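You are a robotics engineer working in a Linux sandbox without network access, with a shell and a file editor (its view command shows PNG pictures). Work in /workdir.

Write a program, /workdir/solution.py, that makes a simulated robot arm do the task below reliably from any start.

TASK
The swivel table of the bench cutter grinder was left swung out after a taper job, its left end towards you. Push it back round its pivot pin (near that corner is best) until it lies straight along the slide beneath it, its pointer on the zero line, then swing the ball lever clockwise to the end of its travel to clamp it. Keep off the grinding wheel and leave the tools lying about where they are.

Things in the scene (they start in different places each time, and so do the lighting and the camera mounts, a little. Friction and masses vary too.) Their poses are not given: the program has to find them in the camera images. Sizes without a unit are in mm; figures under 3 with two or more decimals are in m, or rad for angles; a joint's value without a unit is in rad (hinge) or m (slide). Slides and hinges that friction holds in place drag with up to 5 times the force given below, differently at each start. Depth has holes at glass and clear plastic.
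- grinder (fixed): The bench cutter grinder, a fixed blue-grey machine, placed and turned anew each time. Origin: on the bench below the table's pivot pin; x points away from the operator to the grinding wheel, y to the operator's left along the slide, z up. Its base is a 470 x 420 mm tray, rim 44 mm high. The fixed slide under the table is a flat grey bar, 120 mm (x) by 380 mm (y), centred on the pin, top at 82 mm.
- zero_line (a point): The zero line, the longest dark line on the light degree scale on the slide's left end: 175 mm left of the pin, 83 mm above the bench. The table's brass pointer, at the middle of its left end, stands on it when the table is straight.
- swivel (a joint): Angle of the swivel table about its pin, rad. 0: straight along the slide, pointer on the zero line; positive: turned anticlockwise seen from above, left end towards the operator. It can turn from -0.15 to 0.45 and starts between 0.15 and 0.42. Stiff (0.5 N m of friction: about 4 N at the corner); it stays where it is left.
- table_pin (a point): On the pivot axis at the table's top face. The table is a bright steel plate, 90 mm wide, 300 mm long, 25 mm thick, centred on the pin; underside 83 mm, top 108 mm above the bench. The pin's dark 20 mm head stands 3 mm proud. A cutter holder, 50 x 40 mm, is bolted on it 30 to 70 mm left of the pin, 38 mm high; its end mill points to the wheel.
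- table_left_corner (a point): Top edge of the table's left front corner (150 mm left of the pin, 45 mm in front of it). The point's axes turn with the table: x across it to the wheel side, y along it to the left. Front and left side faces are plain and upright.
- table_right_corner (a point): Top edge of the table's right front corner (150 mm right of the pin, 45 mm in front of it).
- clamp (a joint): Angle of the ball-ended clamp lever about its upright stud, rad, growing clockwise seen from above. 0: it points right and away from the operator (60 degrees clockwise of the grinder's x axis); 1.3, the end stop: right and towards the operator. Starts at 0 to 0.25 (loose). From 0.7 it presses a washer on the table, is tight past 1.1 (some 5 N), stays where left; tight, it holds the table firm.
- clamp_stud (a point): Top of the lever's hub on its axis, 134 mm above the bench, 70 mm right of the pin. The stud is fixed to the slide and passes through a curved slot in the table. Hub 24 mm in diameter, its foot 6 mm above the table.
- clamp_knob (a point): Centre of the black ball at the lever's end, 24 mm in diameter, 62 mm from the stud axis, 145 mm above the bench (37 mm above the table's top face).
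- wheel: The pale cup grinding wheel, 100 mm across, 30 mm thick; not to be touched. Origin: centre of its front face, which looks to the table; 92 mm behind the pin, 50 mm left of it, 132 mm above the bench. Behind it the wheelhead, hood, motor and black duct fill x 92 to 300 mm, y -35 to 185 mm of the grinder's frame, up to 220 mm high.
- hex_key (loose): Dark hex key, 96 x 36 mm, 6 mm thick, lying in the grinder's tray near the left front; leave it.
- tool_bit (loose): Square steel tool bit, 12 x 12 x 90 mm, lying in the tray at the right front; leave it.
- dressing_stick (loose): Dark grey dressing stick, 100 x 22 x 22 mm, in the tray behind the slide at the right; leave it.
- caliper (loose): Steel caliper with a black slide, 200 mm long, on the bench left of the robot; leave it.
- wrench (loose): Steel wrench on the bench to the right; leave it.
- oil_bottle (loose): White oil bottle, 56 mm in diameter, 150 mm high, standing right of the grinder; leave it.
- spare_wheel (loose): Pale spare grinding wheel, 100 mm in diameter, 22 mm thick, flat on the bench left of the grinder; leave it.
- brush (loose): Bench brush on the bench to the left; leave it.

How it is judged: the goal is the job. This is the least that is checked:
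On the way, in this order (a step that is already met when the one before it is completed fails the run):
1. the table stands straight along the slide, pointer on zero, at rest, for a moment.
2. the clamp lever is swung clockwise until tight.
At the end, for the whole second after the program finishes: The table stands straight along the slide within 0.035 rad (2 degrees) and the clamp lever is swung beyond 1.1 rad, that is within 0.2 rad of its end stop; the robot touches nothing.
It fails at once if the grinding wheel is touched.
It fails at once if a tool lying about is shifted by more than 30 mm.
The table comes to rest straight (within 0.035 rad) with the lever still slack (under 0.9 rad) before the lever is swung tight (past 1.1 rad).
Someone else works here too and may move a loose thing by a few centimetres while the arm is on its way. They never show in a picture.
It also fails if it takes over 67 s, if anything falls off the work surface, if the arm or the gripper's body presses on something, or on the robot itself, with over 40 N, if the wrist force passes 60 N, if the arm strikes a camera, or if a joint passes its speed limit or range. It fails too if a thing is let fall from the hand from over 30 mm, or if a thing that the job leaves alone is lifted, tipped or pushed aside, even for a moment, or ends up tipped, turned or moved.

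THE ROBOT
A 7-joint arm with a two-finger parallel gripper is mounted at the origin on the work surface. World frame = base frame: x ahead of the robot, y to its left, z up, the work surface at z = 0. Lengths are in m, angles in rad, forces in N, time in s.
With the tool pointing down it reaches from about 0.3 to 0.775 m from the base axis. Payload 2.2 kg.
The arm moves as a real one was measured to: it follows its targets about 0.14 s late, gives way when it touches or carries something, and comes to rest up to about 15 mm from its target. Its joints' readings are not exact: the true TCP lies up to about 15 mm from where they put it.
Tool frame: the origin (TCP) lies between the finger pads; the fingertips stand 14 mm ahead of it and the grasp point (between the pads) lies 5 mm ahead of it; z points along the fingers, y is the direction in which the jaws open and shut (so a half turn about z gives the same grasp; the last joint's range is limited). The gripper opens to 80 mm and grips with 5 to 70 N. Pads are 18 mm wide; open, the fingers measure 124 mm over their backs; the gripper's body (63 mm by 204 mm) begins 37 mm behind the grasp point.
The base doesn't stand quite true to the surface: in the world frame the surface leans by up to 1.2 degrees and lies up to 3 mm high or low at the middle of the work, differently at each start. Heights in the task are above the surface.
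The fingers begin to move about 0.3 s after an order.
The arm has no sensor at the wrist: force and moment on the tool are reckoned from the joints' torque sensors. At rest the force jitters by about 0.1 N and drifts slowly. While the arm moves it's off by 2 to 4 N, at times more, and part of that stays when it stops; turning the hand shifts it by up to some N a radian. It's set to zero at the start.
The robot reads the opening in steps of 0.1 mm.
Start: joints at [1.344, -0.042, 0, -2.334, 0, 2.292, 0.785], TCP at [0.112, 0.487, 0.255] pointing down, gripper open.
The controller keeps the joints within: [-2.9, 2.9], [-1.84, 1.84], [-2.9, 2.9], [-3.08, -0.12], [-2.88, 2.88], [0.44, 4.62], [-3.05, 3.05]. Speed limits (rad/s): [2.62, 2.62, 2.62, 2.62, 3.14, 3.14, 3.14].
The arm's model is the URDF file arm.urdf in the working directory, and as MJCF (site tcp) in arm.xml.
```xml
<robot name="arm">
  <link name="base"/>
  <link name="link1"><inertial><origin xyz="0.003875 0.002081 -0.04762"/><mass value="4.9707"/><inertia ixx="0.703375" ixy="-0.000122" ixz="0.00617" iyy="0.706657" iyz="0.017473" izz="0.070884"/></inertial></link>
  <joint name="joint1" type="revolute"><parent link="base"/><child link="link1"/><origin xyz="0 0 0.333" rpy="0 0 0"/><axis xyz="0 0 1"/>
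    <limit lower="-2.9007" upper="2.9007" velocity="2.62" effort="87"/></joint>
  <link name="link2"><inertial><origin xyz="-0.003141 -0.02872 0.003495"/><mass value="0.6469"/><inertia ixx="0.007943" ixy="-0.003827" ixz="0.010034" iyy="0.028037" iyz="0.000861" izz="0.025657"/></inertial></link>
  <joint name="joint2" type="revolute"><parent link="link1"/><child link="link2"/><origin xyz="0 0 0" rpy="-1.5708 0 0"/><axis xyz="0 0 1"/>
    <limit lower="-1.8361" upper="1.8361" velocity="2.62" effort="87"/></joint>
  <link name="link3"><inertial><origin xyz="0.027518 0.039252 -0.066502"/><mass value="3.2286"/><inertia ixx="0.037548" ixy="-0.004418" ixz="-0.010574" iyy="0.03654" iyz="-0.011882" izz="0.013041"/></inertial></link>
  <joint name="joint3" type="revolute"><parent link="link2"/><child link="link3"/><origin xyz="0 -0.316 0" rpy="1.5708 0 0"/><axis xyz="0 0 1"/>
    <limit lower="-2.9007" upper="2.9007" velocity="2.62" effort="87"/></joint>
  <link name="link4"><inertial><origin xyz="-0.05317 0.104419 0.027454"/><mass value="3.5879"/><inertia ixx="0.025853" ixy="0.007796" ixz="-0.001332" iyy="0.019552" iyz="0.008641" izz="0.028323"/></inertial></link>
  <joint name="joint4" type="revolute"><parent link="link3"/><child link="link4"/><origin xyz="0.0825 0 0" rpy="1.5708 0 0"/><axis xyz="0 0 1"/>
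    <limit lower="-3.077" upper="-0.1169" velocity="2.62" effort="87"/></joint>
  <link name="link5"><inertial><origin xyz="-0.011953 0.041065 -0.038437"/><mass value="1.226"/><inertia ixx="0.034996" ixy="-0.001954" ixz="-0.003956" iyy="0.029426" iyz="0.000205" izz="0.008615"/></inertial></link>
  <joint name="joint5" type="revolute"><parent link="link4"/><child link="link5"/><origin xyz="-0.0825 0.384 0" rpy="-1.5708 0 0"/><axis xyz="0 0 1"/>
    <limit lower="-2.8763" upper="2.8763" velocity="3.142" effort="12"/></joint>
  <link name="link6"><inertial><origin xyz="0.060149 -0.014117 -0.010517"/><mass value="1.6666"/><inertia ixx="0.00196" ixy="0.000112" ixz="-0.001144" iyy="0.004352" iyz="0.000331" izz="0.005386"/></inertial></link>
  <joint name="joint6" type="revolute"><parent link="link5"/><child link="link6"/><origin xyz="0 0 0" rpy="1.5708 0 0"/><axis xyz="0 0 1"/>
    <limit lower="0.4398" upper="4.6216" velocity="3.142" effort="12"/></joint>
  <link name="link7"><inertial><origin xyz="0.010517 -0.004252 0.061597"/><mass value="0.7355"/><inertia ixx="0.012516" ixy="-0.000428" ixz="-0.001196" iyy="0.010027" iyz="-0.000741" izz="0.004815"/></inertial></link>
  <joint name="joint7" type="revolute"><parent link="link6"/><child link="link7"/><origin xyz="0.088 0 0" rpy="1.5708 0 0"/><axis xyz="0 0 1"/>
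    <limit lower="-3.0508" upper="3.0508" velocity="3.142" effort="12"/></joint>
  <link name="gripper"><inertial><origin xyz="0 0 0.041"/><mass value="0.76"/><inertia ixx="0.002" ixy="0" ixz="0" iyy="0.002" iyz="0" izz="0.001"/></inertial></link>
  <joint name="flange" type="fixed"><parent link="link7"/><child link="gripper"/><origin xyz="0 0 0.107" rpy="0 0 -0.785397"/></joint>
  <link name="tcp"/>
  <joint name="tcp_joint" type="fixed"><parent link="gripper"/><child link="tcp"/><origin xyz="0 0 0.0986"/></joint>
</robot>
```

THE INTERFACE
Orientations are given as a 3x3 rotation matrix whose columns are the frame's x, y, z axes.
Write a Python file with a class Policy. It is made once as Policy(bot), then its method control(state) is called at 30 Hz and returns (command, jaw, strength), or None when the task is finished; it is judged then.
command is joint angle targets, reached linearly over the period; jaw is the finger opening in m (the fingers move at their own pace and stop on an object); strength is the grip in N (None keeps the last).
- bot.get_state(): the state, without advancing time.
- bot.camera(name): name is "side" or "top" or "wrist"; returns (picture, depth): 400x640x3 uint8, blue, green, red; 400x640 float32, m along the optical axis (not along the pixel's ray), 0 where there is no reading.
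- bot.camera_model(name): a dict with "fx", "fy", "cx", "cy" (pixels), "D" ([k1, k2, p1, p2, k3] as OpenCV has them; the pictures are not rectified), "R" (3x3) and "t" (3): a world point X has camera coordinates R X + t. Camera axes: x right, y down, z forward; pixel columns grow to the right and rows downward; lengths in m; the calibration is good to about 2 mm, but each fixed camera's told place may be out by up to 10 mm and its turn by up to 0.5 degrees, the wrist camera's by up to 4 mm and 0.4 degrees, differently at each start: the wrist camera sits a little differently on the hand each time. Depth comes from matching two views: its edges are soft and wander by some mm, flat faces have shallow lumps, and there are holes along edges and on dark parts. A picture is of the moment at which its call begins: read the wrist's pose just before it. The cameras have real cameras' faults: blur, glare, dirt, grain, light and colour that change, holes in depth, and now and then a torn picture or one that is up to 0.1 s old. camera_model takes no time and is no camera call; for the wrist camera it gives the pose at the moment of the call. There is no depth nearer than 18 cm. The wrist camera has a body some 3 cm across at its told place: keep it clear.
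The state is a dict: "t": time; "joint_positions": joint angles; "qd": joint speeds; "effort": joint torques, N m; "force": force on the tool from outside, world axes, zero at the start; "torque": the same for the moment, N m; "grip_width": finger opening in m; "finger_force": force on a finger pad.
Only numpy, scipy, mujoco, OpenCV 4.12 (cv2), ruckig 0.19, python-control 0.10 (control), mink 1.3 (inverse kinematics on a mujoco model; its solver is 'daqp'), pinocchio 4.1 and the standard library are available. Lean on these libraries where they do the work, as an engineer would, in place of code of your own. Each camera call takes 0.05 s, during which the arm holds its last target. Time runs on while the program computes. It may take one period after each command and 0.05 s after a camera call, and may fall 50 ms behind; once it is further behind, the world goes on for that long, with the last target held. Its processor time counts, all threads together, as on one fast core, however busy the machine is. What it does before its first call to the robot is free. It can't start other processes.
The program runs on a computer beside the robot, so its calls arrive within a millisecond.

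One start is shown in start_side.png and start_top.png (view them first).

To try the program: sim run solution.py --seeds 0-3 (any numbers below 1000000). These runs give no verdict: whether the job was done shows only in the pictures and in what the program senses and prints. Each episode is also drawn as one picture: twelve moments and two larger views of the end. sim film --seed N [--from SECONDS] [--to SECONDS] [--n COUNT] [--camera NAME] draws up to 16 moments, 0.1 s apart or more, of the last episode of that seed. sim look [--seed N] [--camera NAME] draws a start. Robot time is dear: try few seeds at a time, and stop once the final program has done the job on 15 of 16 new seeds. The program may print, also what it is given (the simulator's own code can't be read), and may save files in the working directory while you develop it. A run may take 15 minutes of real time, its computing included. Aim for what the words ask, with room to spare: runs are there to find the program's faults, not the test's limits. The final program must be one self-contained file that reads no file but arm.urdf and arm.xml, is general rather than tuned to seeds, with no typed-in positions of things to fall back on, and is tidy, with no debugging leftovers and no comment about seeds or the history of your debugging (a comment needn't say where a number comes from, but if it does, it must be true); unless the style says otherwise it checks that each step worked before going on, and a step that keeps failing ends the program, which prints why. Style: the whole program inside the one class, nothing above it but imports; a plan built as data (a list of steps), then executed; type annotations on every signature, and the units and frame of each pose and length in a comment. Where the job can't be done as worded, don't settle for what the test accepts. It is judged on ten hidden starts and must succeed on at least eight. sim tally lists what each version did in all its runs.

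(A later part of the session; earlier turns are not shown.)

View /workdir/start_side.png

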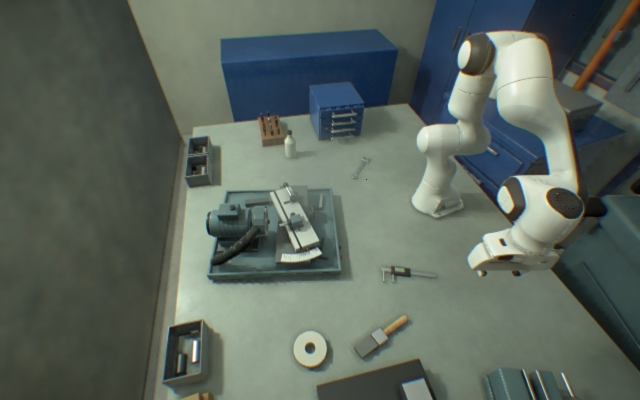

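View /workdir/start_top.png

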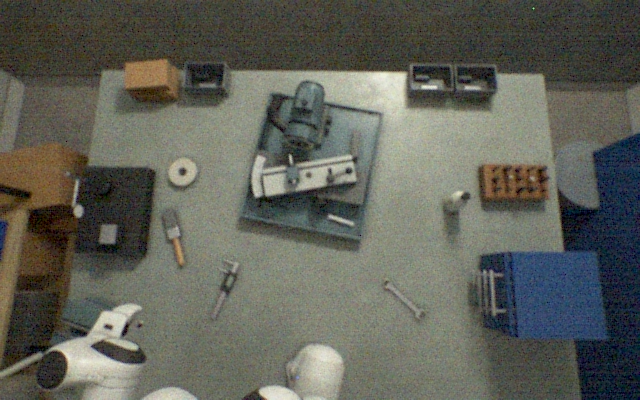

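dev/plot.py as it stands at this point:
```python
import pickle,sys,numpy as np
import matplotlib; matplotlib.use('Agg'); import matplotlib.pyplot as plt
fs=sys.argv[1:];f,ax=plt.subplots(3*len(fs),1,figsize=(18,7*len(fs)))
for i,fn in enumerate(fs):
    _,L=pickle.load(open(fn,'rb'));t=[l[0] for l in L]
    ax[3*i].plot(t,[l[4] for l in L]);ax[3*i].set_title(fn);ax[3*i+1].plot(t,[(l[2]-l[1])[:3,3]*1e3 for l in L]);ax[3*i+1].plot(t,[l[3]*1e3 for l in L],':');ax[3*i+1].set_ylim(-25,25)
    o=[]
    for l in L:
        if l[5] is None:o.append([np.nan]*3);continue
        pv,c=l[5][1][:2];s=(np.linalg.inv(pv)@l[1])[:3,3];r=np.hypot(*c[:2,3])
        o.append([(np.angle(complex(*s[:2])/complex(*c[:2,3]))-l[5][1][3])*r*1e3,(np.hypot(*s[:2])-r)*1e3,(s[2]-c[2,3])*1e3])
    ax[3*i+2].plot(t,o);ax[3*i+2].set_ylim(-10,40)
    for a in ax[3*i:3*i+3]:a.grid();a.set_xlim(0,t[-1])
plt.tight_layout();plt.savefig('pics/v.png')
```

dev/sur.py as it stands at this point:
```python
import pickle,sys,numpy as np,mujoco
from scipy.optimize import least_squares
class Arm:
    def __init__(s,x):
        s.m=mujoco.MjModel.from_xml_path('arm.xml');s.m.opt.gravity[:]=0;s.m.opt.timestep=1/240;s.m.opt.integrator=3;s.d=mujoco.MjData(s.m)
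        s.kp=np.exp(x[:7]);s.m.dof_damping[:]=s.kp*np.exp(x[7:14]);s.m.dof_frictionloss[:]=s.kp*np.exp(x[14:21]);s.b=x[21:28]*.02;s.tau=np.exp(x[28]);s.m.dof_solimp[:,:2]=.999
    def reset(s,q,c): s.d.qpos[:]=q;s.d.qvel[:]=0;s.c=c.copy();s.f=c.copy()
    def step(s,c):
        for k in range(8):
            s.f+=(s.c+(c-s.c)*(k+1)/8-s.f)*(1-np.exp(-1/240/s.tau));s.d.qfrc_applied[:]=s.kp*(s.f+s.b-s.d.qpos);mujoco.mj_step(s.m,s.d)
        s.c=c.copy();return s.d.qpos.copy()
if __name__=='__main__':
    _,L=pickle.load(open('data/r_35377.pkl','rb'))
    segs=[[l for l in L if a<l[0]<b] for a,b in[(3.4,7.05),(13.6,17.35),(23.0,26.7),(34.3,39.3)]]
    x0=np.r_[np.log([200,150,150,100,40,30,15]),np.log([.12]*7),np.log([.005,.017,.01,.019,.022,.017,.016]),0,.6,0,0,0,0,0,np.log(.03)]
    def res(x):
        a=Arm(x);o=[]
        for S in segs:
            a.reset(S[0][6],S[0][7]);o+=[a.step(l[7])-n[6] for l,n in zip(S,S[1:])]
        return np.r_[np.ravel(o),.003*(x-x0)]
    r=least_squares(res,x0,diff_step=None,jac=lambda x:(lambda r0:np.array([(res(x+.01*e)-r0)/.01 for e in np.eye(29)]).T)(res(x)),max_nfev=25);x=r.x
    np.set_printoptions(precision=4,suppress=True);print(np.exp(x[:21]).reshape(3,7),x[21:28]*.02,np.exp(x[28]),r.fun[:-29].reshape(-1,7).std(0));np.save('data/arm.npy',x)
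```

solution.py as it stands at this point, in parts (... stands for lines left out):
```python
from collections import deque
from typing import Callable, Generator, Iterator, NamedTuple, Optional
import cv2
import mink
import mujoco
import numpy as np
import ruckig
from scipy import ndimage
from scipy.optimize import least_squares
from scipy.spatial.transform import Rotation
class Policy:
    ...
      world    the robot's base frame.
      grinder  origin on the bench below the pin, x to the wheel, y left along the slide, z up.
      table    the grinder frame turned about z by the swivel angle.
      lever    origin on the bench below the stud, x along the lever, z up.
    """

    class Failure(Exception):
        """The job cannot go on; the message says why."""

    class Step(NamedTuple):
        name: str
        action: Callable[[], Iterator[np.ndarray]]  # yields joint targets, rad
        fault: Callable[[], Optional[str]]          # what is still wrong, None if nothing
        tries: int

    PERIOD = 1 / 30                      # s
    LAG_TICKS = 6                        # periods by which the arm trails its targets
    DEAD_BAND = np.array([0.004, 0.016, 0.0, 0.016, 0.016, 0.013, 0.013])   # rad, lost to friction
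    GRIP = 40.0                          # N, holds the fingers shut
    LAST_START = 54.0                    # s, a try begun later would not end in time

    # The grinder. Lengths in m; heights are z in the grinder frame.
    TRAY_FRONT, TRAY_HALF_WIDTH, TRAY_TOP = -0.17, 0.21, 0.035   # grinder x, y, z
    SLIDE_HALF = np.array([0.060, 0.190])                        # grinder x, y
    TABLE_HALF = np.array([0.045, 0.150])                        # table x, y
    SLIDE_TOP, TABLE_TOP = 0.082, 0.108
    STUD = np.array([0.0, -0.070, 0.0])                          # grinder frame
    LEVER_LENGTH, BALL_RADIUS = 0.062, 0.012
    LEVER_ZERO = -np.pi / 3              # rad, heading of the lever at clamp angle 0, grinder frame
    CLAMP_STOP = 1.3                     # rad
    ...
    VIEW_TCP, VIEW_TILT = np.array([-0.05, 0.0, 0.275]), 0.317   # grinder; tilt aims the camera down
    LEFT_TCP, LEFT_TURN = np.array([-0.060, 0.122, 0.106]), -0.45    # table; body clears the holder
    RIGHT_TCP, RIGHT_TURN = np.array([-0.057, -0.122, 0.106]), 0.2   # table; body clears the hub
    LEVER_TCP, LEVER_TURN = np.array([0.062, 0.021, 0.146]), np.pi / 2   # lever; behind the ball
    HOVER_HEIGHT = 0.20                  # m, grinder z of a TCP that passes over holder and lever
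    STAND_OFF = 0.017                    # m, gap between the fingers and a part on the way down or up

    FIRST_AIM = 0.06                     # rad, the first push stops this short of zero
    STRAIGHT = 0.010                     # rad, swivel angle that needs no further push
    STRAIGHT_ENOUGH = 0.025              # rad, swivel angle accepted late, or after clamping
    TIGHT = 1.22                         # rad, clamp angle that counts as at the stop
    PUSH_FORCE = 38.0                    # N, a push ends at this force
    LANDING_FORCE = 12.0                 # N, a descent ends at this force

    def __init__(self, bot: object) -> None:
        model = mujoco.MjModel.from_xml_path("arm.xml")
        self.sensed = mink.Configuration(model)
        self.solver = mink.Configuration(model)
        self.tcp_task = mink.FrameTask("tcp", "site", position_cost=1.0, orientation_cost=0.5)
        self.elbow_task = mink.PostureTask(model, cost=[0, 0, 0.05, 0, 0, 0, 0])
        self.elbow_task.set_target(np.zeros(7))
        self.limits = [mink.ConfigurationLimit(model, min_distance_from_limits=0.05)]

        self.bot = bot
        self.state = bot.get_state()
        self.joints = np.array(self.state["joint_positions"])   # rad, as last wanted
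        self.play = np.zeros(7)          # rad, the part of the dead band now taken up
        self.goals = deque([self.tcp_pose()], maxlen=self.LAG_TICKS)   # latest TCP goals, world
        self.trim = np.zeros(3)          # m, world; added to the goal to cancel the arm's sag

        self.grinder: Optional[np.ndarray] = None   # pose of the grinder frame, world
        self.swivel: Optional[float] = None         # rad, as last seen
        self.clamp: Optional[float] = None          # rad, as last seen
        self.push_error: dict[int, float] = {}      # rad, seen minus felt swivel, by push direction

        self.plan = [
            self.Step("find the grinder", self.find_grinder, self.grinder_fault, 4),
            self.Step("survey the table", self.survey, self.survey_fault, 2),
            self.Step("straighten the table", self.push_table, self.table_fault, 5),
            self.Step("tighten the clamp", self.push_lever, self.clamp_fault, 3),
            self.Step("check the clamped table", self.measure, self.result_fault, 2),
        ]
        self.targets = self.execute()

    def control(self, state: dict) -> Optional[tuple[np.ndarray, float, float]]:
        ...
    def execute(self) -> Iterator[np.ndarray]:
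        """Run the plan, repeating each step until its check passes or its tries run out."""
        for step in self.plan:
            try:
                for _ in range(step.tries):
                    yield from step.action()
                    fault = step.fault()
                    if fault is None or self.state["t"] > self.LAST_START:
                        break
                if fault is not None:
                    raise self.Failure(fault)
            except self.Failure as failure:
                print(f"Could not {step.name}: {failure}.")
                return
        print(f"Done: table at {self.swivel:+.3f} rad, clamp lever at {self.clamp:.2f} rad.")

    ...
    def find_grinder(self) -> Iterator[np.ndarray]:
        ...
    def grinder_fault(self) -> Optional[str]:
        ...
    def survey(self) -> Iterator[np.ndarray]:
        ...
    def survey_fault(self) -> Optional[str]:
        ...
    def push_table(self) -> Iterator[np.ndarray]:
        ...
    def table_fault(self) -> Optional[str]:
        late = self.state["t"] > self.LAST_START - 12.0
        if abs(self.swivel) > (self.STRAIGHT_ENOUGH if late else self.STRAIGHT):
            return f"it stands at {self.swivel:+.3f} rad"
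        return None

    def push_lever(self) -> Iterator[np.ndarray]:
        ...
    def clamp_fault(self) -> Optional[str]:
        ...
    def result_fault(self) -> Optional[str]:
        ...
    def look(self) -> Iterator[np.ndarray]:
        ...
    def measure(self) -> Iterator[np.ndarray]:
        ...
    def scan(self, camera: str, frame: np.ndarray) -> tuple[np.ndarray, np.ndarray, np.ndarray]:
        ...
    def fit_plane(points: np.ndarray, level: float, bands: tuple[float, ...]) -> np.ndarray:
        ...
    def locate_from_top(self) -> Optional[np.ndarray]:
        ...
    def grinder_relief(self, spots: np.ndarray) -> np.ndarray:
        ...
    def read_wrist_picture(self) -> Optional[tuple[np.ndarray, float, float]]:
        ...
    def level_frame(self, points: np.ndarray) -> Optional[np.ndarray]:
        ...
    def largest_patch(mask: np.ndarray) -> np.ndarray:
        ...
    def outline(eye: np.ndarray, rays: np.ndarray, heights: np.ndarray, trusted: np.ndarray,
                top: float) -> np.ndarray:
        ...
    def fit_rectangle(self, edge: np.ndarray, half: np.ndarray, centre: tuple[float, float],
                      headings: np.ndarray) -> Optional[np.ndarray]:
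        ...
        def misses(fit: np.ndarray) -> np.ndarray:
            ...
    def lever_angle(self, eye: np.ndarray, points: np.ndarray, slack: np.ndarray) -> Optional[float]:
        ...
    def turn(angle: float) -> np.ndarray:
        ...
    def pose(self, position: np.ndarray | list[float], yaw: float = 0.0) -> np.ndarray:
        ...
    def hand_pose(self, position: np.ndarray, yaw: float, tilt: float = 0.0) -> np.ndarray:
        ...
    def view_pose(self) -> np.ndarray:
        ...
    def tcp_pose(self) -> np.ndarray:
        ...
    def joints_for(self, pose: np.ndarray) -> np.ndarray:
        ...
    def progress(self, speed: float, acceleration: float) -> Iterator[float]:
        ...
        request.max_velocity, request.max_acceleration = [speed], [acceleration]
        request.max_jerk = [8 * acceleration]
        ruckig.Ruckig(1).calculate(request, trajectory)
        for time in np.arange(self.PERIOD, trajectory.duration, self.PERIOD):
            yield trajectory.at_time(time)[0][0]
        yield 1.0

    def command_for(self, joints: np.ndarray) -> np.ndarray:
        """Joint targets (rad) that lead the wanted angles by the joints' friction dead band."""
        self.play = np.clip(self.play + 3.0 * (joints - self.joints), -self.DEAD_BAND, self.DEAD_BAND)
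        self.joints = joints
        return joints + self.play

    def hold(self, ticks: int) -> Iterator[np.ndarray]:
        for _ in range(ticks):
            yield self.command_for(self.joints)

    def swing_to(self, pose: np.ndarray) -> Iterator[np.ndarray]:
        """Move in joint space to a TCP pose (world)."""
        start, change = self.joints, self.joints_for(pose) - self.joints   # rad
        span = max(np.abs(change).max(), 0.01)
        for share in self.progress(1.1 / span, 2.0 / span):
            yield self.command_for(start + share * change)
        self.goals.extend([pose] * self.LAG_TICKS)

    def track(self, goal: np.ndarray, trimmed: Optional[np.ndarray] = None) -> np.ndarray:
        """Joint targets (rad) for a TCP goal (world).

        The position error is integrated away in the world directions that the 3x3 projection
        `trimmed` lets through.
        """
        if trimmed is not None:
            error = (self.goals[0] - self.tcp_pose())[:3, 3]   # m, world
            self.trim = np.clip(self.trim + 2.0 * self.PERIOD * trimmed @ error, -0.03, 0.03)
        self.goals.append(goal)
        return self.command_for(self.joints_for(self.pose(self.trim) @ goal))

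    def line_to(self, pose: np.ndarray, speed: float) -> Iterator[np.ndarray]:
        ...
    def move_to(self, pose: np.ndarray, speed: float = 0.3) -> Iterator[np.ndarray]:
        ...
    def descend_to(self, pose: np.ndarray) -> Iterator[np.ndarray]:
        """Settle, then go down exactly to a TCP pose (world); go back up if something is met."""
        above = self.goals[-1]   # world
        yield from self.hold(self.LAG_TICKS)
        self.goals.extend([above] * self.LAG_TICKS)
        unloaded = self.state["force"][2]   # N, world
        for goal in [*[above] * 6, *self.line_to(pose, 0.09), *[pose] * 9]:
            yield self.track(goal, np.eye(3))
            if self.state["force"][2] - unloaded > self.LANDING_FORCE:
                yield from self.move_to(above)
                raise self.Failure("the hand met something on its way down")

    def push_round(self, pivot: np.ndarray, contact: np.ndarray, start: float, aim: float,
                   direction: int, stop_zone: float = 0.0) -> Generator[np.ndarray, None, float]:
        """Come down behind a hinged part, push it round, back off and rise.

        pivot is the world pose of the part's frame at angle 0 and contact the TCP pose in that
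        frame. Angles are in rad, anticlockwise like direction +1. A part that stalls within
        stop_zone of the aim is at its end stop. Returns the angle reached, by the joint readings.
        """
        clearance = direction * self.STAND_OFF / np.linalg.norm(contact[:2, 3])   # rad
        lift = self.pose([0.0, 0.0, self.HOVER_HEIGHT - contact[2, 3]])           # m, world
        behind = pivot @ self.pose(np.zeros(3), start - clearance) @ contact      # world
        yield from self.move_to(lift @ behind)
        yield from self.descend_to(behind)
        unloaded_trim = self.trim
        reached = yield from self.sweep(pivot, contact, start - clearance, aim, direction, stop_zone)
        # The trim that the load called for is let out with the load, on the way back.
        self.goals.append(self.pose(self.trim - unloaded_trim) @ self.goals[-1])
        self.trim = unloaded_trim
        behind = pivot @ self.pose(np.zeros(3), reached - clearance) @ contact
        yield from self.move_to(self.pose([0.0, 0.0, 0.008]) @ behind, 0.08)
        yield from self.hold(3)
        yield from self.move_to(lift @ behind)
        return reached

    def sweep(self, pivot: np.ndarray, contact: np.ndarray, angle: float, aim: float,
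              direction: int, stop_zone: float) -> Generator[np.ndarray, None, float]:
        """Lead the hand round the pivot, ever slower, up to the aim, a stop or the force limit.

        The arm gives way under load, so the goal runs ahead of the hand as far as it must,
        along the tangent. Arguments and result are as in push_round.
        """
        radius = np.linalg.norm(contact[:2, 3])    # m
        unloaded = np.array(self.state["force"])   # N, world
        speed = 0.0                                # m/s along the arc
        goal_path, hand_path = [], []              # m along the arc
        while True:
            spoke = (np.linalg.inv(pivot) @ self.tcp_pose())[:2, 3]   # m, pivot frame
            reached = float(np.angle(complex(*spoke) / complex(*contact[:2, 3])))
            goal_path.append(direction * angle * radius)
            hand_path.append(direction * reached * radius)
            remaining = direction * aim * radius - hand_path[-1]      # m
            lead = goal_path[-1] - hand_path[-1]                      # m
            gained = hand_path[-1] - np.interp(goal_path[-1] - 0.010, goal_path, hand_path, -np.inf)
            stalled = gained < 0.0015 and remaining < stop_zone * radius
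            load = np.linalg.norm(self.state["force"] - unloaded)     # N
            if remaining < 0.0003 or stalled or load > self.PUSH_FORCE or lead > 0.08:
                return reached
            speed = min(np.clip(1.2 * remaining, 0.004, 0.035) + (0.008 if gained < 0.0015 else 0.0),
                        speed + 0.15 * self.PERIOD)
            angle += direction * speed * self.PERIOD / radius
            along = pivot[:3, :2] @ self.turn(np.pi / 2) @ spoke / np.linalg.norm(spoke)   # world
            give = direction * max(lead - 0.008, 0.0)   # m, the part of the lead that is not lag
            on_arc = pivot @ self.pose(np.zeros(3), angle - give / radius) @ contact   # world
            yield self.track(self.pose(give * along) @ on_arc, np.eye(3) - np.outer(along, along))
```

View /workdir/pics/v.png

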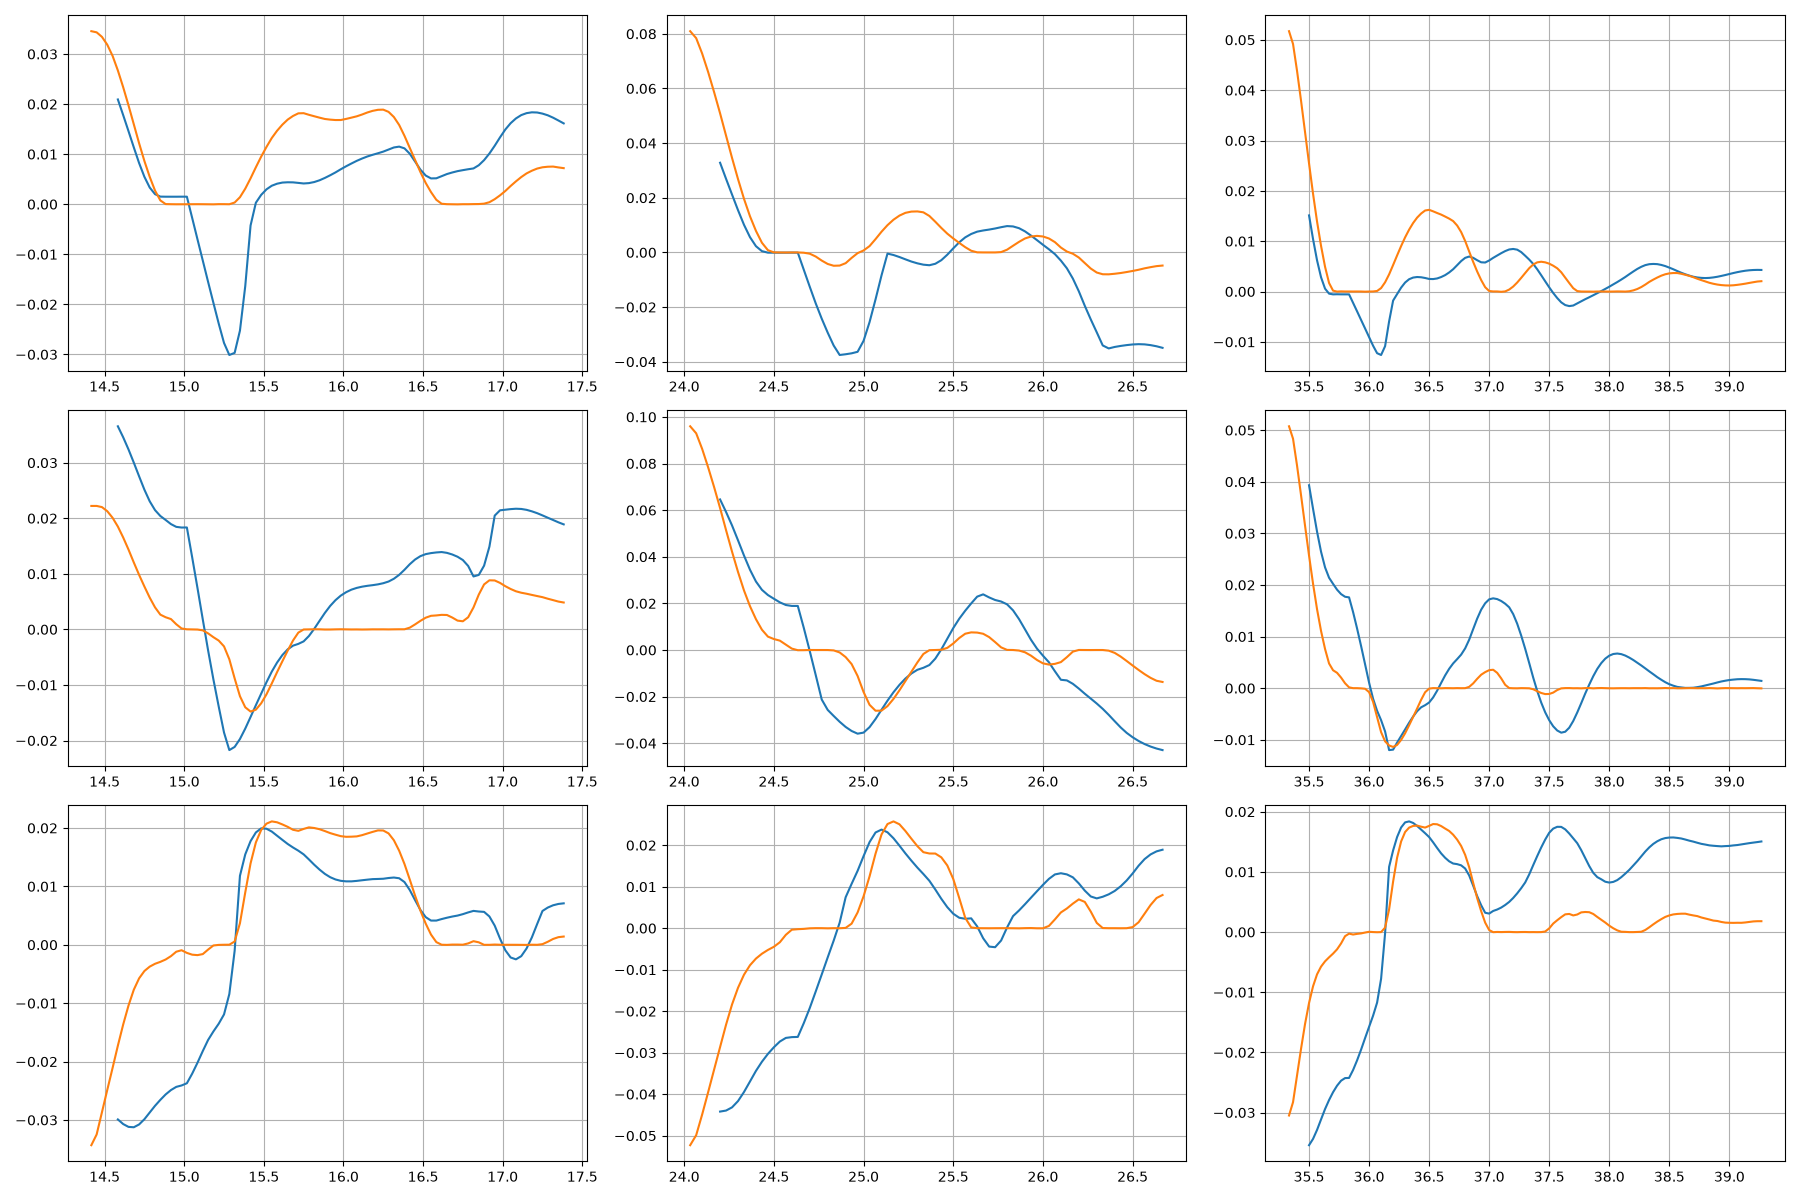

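```bash
cd /workdir; python - <<'E'
s=open('dev/sur.py').read()
s=s.replace("s.m.dof_frictionloss[:]=s.kp*np.exp(x[14:21])","s.m.dof_frictionloss[:]=np.exp(x[14:21]);s.kx=np.repeat(np.exp(x[29:31]),3);s.dx=np.repeat(np.exp(x[31:33]),3);s.J=np.zeros((6,7))")
s=s.replace("s.f=c.copy()\n","s.f=c.copy();mujoco.mj_forward(s.m,s.d)\n")
s=s.replace("s.d.qfrc_applied[:]=s.kp*(s.f+s.b-s.d.qpos)","J=s.J;mujoco.mj_jacSite(s.m,s.d,J[:3],J[3:],0);s.d.qfrc_applied[:]=s.kp*(s.f+s.b-s.d.qpos)+J.T@(s.kx*(J@(s.f-s.d.qpos))-s.dx*(J@s.d.qvel))")
s=s.replace("np.log([200,150,150,100,40,30,15])","np.log([40,30,40,30,30,25,10])").replace("np.log([.005,.017,.01,.019,.022,.017,.016])","np.log([1,1,1,1,.8,.5,.4])").replace("np.log(.03)]","np.log([.03,400,15,37,2])]").replace("eye(29)","eye(33)").replace("-29","-33").replace("np.exp(x[28]),r","np.exp(x[28:]),r")
open('dev/sur.py','w').write(s)
s=open('solution.py').read()
s=s.replace("self.play + 3.0 *","self.play + self.PG *").replace("self.trim + 2.0 *","self.trim + self.KI *").replace("speed + 0.15 *","speed + self.ACC *").replace("[pose] * 9","[pose] * self.W")
open('dev/tun.py','w').write(s)
E
export OMP_NUM_THREADS=1; python dev/sur.py
cat > dev/tune.py <<'E'
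import sys,pickle,itertools,numpy as np; sys.path.insert(0,'dev')
from tun import Policy; from sur import Arm
from multiprocessing import Pool
x=np.load('data/arm.npy');_,L=pickle.load(open('data/r_35377.pkl','rb'));DB=Policy.DEAD_BAND
class B:
    def get_state(s): return dict(joint_positions=L[95][6],force=np.zeros(3),t=0)
def ev(c):
    out=[]
    for gx,gy,yaw in[(.56,-.05,.2),(.64,.05,-.25)]:
        p=Policy(B());p.PG,p.KI,p.ACC,p.LAG_TICKS,db=c;p.DEAD_BAND=DB*db;p.W=9;p.__init__(B());p.grinder=p.pose([gx,gy,0],yaw);A=Arm(x);A.reset(p.joints,p.joints)
        for pv,ct,a in[(p.grinder,p.hand_pose(p.LEFT_TCP,p.LEFT_TURN),.3),(p.grinder,p.hand_pose(p.LEFT_TCP,p.LEFT_TURN),.06),(p.grinder@p.pose(p.STUD,p.LEVER_ZERO),p.hand_pose(p.LEVER_TCP,p.LEVER_TURN),-.1)]:
            for q in itertools.chain(p.move_to(p.view_pose()),p.hold(14)): p.state['joint_positions']=A.step(q)
            o=[];r=np.hypot(*ct[:2,3])
            for q in p.push_round(pv,ct,a,a-(.06 if a==.06 else .3),-1):
                p.state['joint_positions']=A.step(q);s=(np.linalg.inv(pv)@p.tcp_pose())[:3,3];o.append([(np.angle(complex(*s[:2])/complex(*ct[:2,3]))-a)*r,s[2]-ct[2,3]])
            o=np.array(o)*1e3;i=np.argmax(o[:,0]<-3);k=(o[:i,0]<5)&(o[:i,1]<30);out.append([abs(o[:i][k,1]).max(),-o[:i,1].min(),len(o)/30])
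    return c,np.max(out,0).round(1)
for r in Pool(4).map(ev,[(3,2,.15,6,1)]+list(itertools.product([0,.5,1,2],[1.5,2.5],[.15,.03],[5,6],[1,.6]))):print(r)
E
python dev/tune.py
```

```text
[[ 60.2056  35.5683  76.5704  38.0187 109.1159  36.733   20.6438]
 [  0.1154   0.1814   0.1559   0.1936   0.0842   0.0744   0.0903]
 [  1.0924   1.7405   0.8684   0.9785   3.0174   0.8136   0.7745]] [-0.0013  0.0494 -0.0002 -0.0203 -0.0004 -0.0052 -0.007 ] [  0.0378 368.6565  29.5477  27.8637   3.502 ] [0.0007 0.0007 0.0007 0.0009 0.0005 0.0009 0.0008]
((3, 2, 0.15, 6, 1), array([8.9, 7.4, 7.8]))
((0, 1.5, 0.15, 5, 1), array([4.7, 5. , 7.9]))
((0, 1.5, 0.15, 5, 0.6), array([4.7, 5. , 7.9]))
((0, 1.5, 0.15, 6, 1), array([5.7, 5.7, 8. ]))
((0, 1.5, 0.15, 6, 0.6), array([5.7, 5.7, 8. ]))
((0, 1.5, 0.03, 5, 1), array([3.4, 4.3, 8.4]))
((0, 1.5, 0.03, 5, 0.6), array([3.4, 4.3, 8.4]))
((0, 1.5, 0.03, 6, 1), array([4.1, 4.2, 8.4]))
((0, 1.5, 0.03, 6, 0.6), array([4.1, 4.2, 8.4]))
((0, 2.5, 0.15, 5, 1), array([3.1, 6.5, 7.9]))
((0, 2.5, 0.15, 5, 0.6), array([3.1, 6.5, 7.9]))
((0, 2.5, 0.15, 6, 1), array([3.5, 3.6, 7.9]))
((0, 2.5, 0.15, 6, 0.6), array([3.5, 3.6, 7.9]))
((0, 2.5, 0.03, 5, 1), array([3. , 6.5, 8.3]))
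((0, 2.5, 0.03, 5, 0.6), array([3. , 6.5, 8.3]))
((0, 2.5, 0.03, 6, 1), array([2. , 3.6, 8.4]))
((0, 2.5, 0.03, 6, 0.6), array([2. , 3.6, 8.4]))
((0.5, 1.5, 0.15, 5, 1), array([9.7, 7.3, 8. ]))
((0.5, 1.5, 0.15, 5, 0.6), array([6.8, 6.9, 7.9]))
((0.5, 1.5, 0.15, 6, 1), array([9.7, 5. , 8. ]))
((0.5, 1.5, 0.15, 6, 0.6), array([6.8, 4.6, 8. ]))
((0.5, 1.5, 0.03, 5, 1), array([8.9, 7.3, 8.5]))
((0.5, 1.5, 0.03, 5, 0.6), array([6.3, 6.9, 8.4]))
((0.5, 1.5, 0.03, 6, 1), array([8.9, 5. , 8.5]))
((0.5, 1.5, 0.03, 6, 0.6), array([6.8, 4.6, 8.4]))
((0.5, 2.5, 0.15, 5, 1), array([11.4,  7.8,  7.9]))
((0.5, 2.5, 0.15, 5, 0.6), array([5.5, 5.1, 7.9]))
((0.5, 2.5, 0.15, 6, 1), array([10.5,  5.3,  8. ]))
((0.5, 2.5, 0.15, 6, 0.6), array([6.1, 2.7, 8. ]))
((0.5, 2.5, 0.03, 5, 1), array([8.6, 7.8, 8.4]))
((0.5, 2.5, 0.03, 5, 0.6), array([5.6, 5.1, 8.3]))
((0.5, 2.5, 0.03, 6, 1), array([8.1, 5.3, 8.5]))
((0.5, 2.5, 0.03, 6, 0.6), array([5.1, 2.6, 8.4]))
((1, 1.5, 0.15, 5, 1), array([11.6,  5.7,  8. ]))
((1, 1.5, 0.15, 5, 0.6), array([6.5, 4.7, 7.8]))
((1, 1.5, 0.15, 6, 1), array([11.6,  3.2,  8.3]))
((1, 1.5, 0.15, 6, 0.6), array([6.3, 2.4, 7.8]))
((1, 1.5, 0.03, 5, 1), array([9.2, 5.7, 8.6]))
((1, 1.5, 0.03, 5, 0.6), array([6.6, 4.7, 8.3]))
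((1, 1.5, 0.03, 6, 1), array([10.2,  3.2,  8.6]))
((1, 1.5, 0.03, 6, 0.6), array([6. , 2.4, 8.3]))
((1, 2.5, 0.15, 5, 1), array([6.8, 5. , 7.9]))
((1, 2.5, 0.15, 5, 0.6), array([3.3, 3.7, 7.8]))
((1, 2.5, 0.15, 6, 1), array([8.2, 5.8, 7.9]))
((1, 2.5, 0.15, 6, 0.6), array([4.8, 3.3, 7.8]))
((1, 2.5, 0.03, 5, 1), array([8.5, 4.4, 8.3]))
((1, 2.5, 0.03, 5, 0.6), array([3.5, 3.7, 8.3]))
((1, 2.5, 0.03, 6, 1), array([9.2, 4.3, 8.4]))
((1, 2.5, 0.03, 6, 0.6), array([3.4, 3.4, 8.3]))
((2, 1.5, 0.15, 5, 1), array([9.2, 4.3, 7.8]))
((2, 1.5, 0.15, 5, 0.6), array([4.7, 4.4, 7.8]))
((2, 1.5, 0.15, 6, 1), array([10.2,  2. ,  7.9]))
((2, 1.5, 0.15, 6, 0.6), array([5.2, 2. , 7.8]))
((2, 1.5, 0.03, 5, 1), array([8.6, 4.3, 8.3]))
((2, 1.5, 0.03, 5, 0.6), array([4.5, 4.4, 8.3]))
((2, 1.5, 0.03, 6, 1), array([9.7, 2.4, 8.3]))
((2, 1.5, 0.03, 6, 0.6), array([4.3, 2. , 8.3]))
((2, 2.5, 0.15, 5, 1), array([7.5, 8.4, 7.8]))
((2, 2.5, 0.15, 5, 0.6), array([3.4, 3.4, 7.8]))
((2, 2.5, 0.15, 6, 1), array([8.6, 8.6, 7.9]))
((2, 2.5, 0.15, 6, 0.6), array([3.5, 3.8, 7.8]))
((2, 2.5, 0.03, 5, 1), array([7.7, 8.4, 8.3]))
((2, 2.5, 0.03, 5, 0.6), array([2.5, 3.2, 8.3]))
((2, 2.5, 0.03, 6, 1), array([7.8, 7.8, 8.3]))
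((2, 2.5, 0.03, 6, 0.6), array([3.5, 4.3, 8.3]))
```

```bash
cd /workdir; python - <<'E'
import re
s=open('solution.py').read()
def rep(a,b):
    global s
    assert a in s,a
    s=s.replace(a,b)
s=s[:s.index("    def command_for")]+s[s.index("    def hold"):]
s=re.sub(r"    DEAD_BAND.*\n","",s); s=re.sub(r"        self.play = .*\n","",s)
rep("yield self.command_for(self.joints)","yield self.joints")
rep("yield self.command_for(start + share * change)","self.joints = start + share * change\n            yield self.joints")
rep("return self.command_for(self.joints_for(self.pose(self.trim) @ goal))","self.joints = self.joints_for(self.pose(self.trim) @ goal)\n        return self.joints")
rep("rad, as last wanted","rad, the latest joint targets")
rep("self.trim + 2.0 *","self.trim + 2.5 *")
rep('''            gained = hand_path[-1] - np.interp(goal_path[-1] - 0.010, goal_path, hand_path, -np.inf)
            stalled = gained < 0.0015 and remaining < stop_zone * radius
            load = np.linalg.norm(self.state["force"] - unloaded)     # N
            if remaining < 0.0003 or stalled or load > self.PUSH_FORCE or lead > 0.08:
                return reached
            speed = min(np.clip(1.2 * remaining, 0.004, 0.035) + (0.008 if gained < 0.0015 else 0.0),
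                        speed + 0.15 * self.PERIOD)
''','''            load = np.linalg.norm(self.state["force"] - unloaded)     # N
            # Stalled: the goal's last 10 mm took the hand less than 1.5 mm further.
            earlier = np.interp(goal_path[-1] - 0.010, goal_path, hand_path, left=-np.inf)   # m
            stalled = hand_path[-1] - earlier < 0.0015
            at_stop = stalled and remaining < stop_zone * radius
            if remaining < 0.0003 or at_stop or load > self.PUSH_FORCE or lead > self.MAX_LEAD:
                return reached
            wanted = np.clip(1.2 * remaining, 0.012 if stalled else 0.004, 0.035)   # m/s
            speed = min(wanted, speed + 0.03 * self.PERIOD)   # a gentle start keeps the height true
''')
rep("    LANDING_FORCE","    MAX_LEAD = 0.08                      # m, a push ends when the goal is this far ahead of the hand\n    LANDING_FORCE")
rep("reached - clearance) @ contact","reached - 1.5 * clearance) @ contact   # world")
rep('''            try:
                for _ in range(step.tries):
                    yield from step.action()
                    fault = step.fault()
                    if fault is None or self.state["t"] > self.LAST_START:
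                        break
                if fault is not None:
                    raise self.Failure(fault)
            except self.Failure as failure:
                print(f"Could not {step.name}: {failure}.")
''','''            for _ in range(step.tries):
                try:
                    yield from step.action()
                    fault = step.fault()
                except self.Failure as failure:
                    fault = str(failure)
                if fault is None or self.state["t"] > self.LAST_START:
                    break
            if fault is not None:
                print(f"Could not {step.name}: {fault}.")
''')
rep("The job cannot go on; the message says why.","A try at a step had to be broken off; the message says why.")
rep("    LAST_START = 54.0 ","    LATE = 39.0                          # s, no time is left to push a nearly straight table again\n    LAST_START = 52.0 ")
rep("self.LAST_START - 12.0","self.LATE")
open('solution.py','w').write(s)
E
cat solution.py dev/wrap.txt > dev/logged.py; sim run dev/logged.py --seeds 7-9; python dev/plot.py $(ls -tr data/r_* | tail -3)
python -c "
import cv2,numpy as np
o=[cv2.imread('pics/film_%s.png'%n)[675:,:600] for n in['14_3','14_4','14_5','15_6']]
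cv2.imwrite('pics/w.png',np.vstack([np.hstack(o[:2]),np.hstack(o[2:])]))"
```

View /workdir/pics/v.png

View /workdir/pics/w.png

```text
seed 7: ran (37.27 s, 0.13 s of it while the program computed)
  peaks (forces smoothed over 0.04 s; joint_speed as a share of its limit): {'wrist_N': 11.48, 'joint_speed': 0.52}
  printed:
    t 3.2 swivel 0.2309 clamp 0.198 [0.613 0.082 0.016] -0.16
      sweep aim 0.060 felt 0.062 F 5.9
    t 13.4 swivel 0.0719 clamp 0.204 [0.613 0.082 0.016] -0.16
      sweep aim -0.010 felt -0.008 F 5.7
    t 23.9 swivel 0.0005 clamp 0.201 [0.613 0.082 0.016] -0.16
      sweep aim -1.500 felt -1.274 F 8.6
    t 35.2 swivel -0.0005 clamp 1.311 [0.613 0.082 0.016] -0.16
    t 36.0 swivel 0.0011 clamp 1.307 [0.613 0.082 0.016] -0.16
    Done: table at +0.001 rad, clamp lever at 1.31 rad.
    data/r_61961.pkl
seed 8: ran (37.78 s, 0.08 s of it while the program computed)
  peaks (forces smoothed over 0.04 s; joint_speed as a share of its limit): {'wrist_N': 12.94, 'joint_speed': 0.44}
  printed:
    t 3.3 swivel 0.3818 clamp 0.089 [0.586 0.099 0.01 ] 0.172
      sweep aim 0.060 felt 0.062 F 12.0
    t 13.6 swivel 0.0766 clamp 0.090 [0.586 0.099 0.01 ] 0.172
      sweep aim -0.015 felt -0.014 F 7.6
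    t 24.4 swivel 0.0010 clamp 0.092 [0.586 0.099 0.01 ] 0.172
      sweep aim -1.500 felt -1.277 F 13.2
    t 35.8 swivel -0.0025 clamp 1.305 [0.586 0.099 0.01 ] 0.172
    t 36.5 swivel -0.0027 clamp 1.302 [0.586 0.099 0.01 ] 0.172
    Done: table at -0.003 rad, clamp lever at 1.30 rad.
    data/r_48290.pkl
seed 9: ran (38.38 s, 0.07 s of it while the program computed)
  peaks (forces smoothed over 0.04 s; joint_speed as a share of its limit): {'wrist_N': 12.51, 'joint_speed': 0.5}
  printed:
    t 3.5 swivel 0.3416 clamp 0.219 [ 0.638 -0.045  0.01 ] 0.168
      sweep aim 0.060 felt 0.062 F 10.1
    t 14.2 swivel 0.0705 clamp 0.212 [ 0.638 -0.045  0.01 ] 0.168
      sweep aim -0.009 felt -0.007 F 8.3
    t 24.9 swivel -0.0015 clamp 0.222 [ 0.638 -0.045  0.01 ] 0.168
      sweep aim -1.500 felt -1.356 F 9.6
    t 36.4 swivel -0.0020 clamp 1.307 [ 0.638 -0.045  0.01 ] 0.168
    t 37.1 swivel -0.0006 clamp 1.304 [ 0.638 -0.045  0.01 ] 0.168
    Done: table at -0.001 rad, clamp lever at 1.30 rad.
    data/r_10820.pkl
seed 7 drawn, picture: /workdir/pics/film_18_7.png
seed 8 drawn, picture: /workdir/pics/film_18_8.png
seed 9 drawn, picture: /workdir/pics/film_18_9.png
3 run
```

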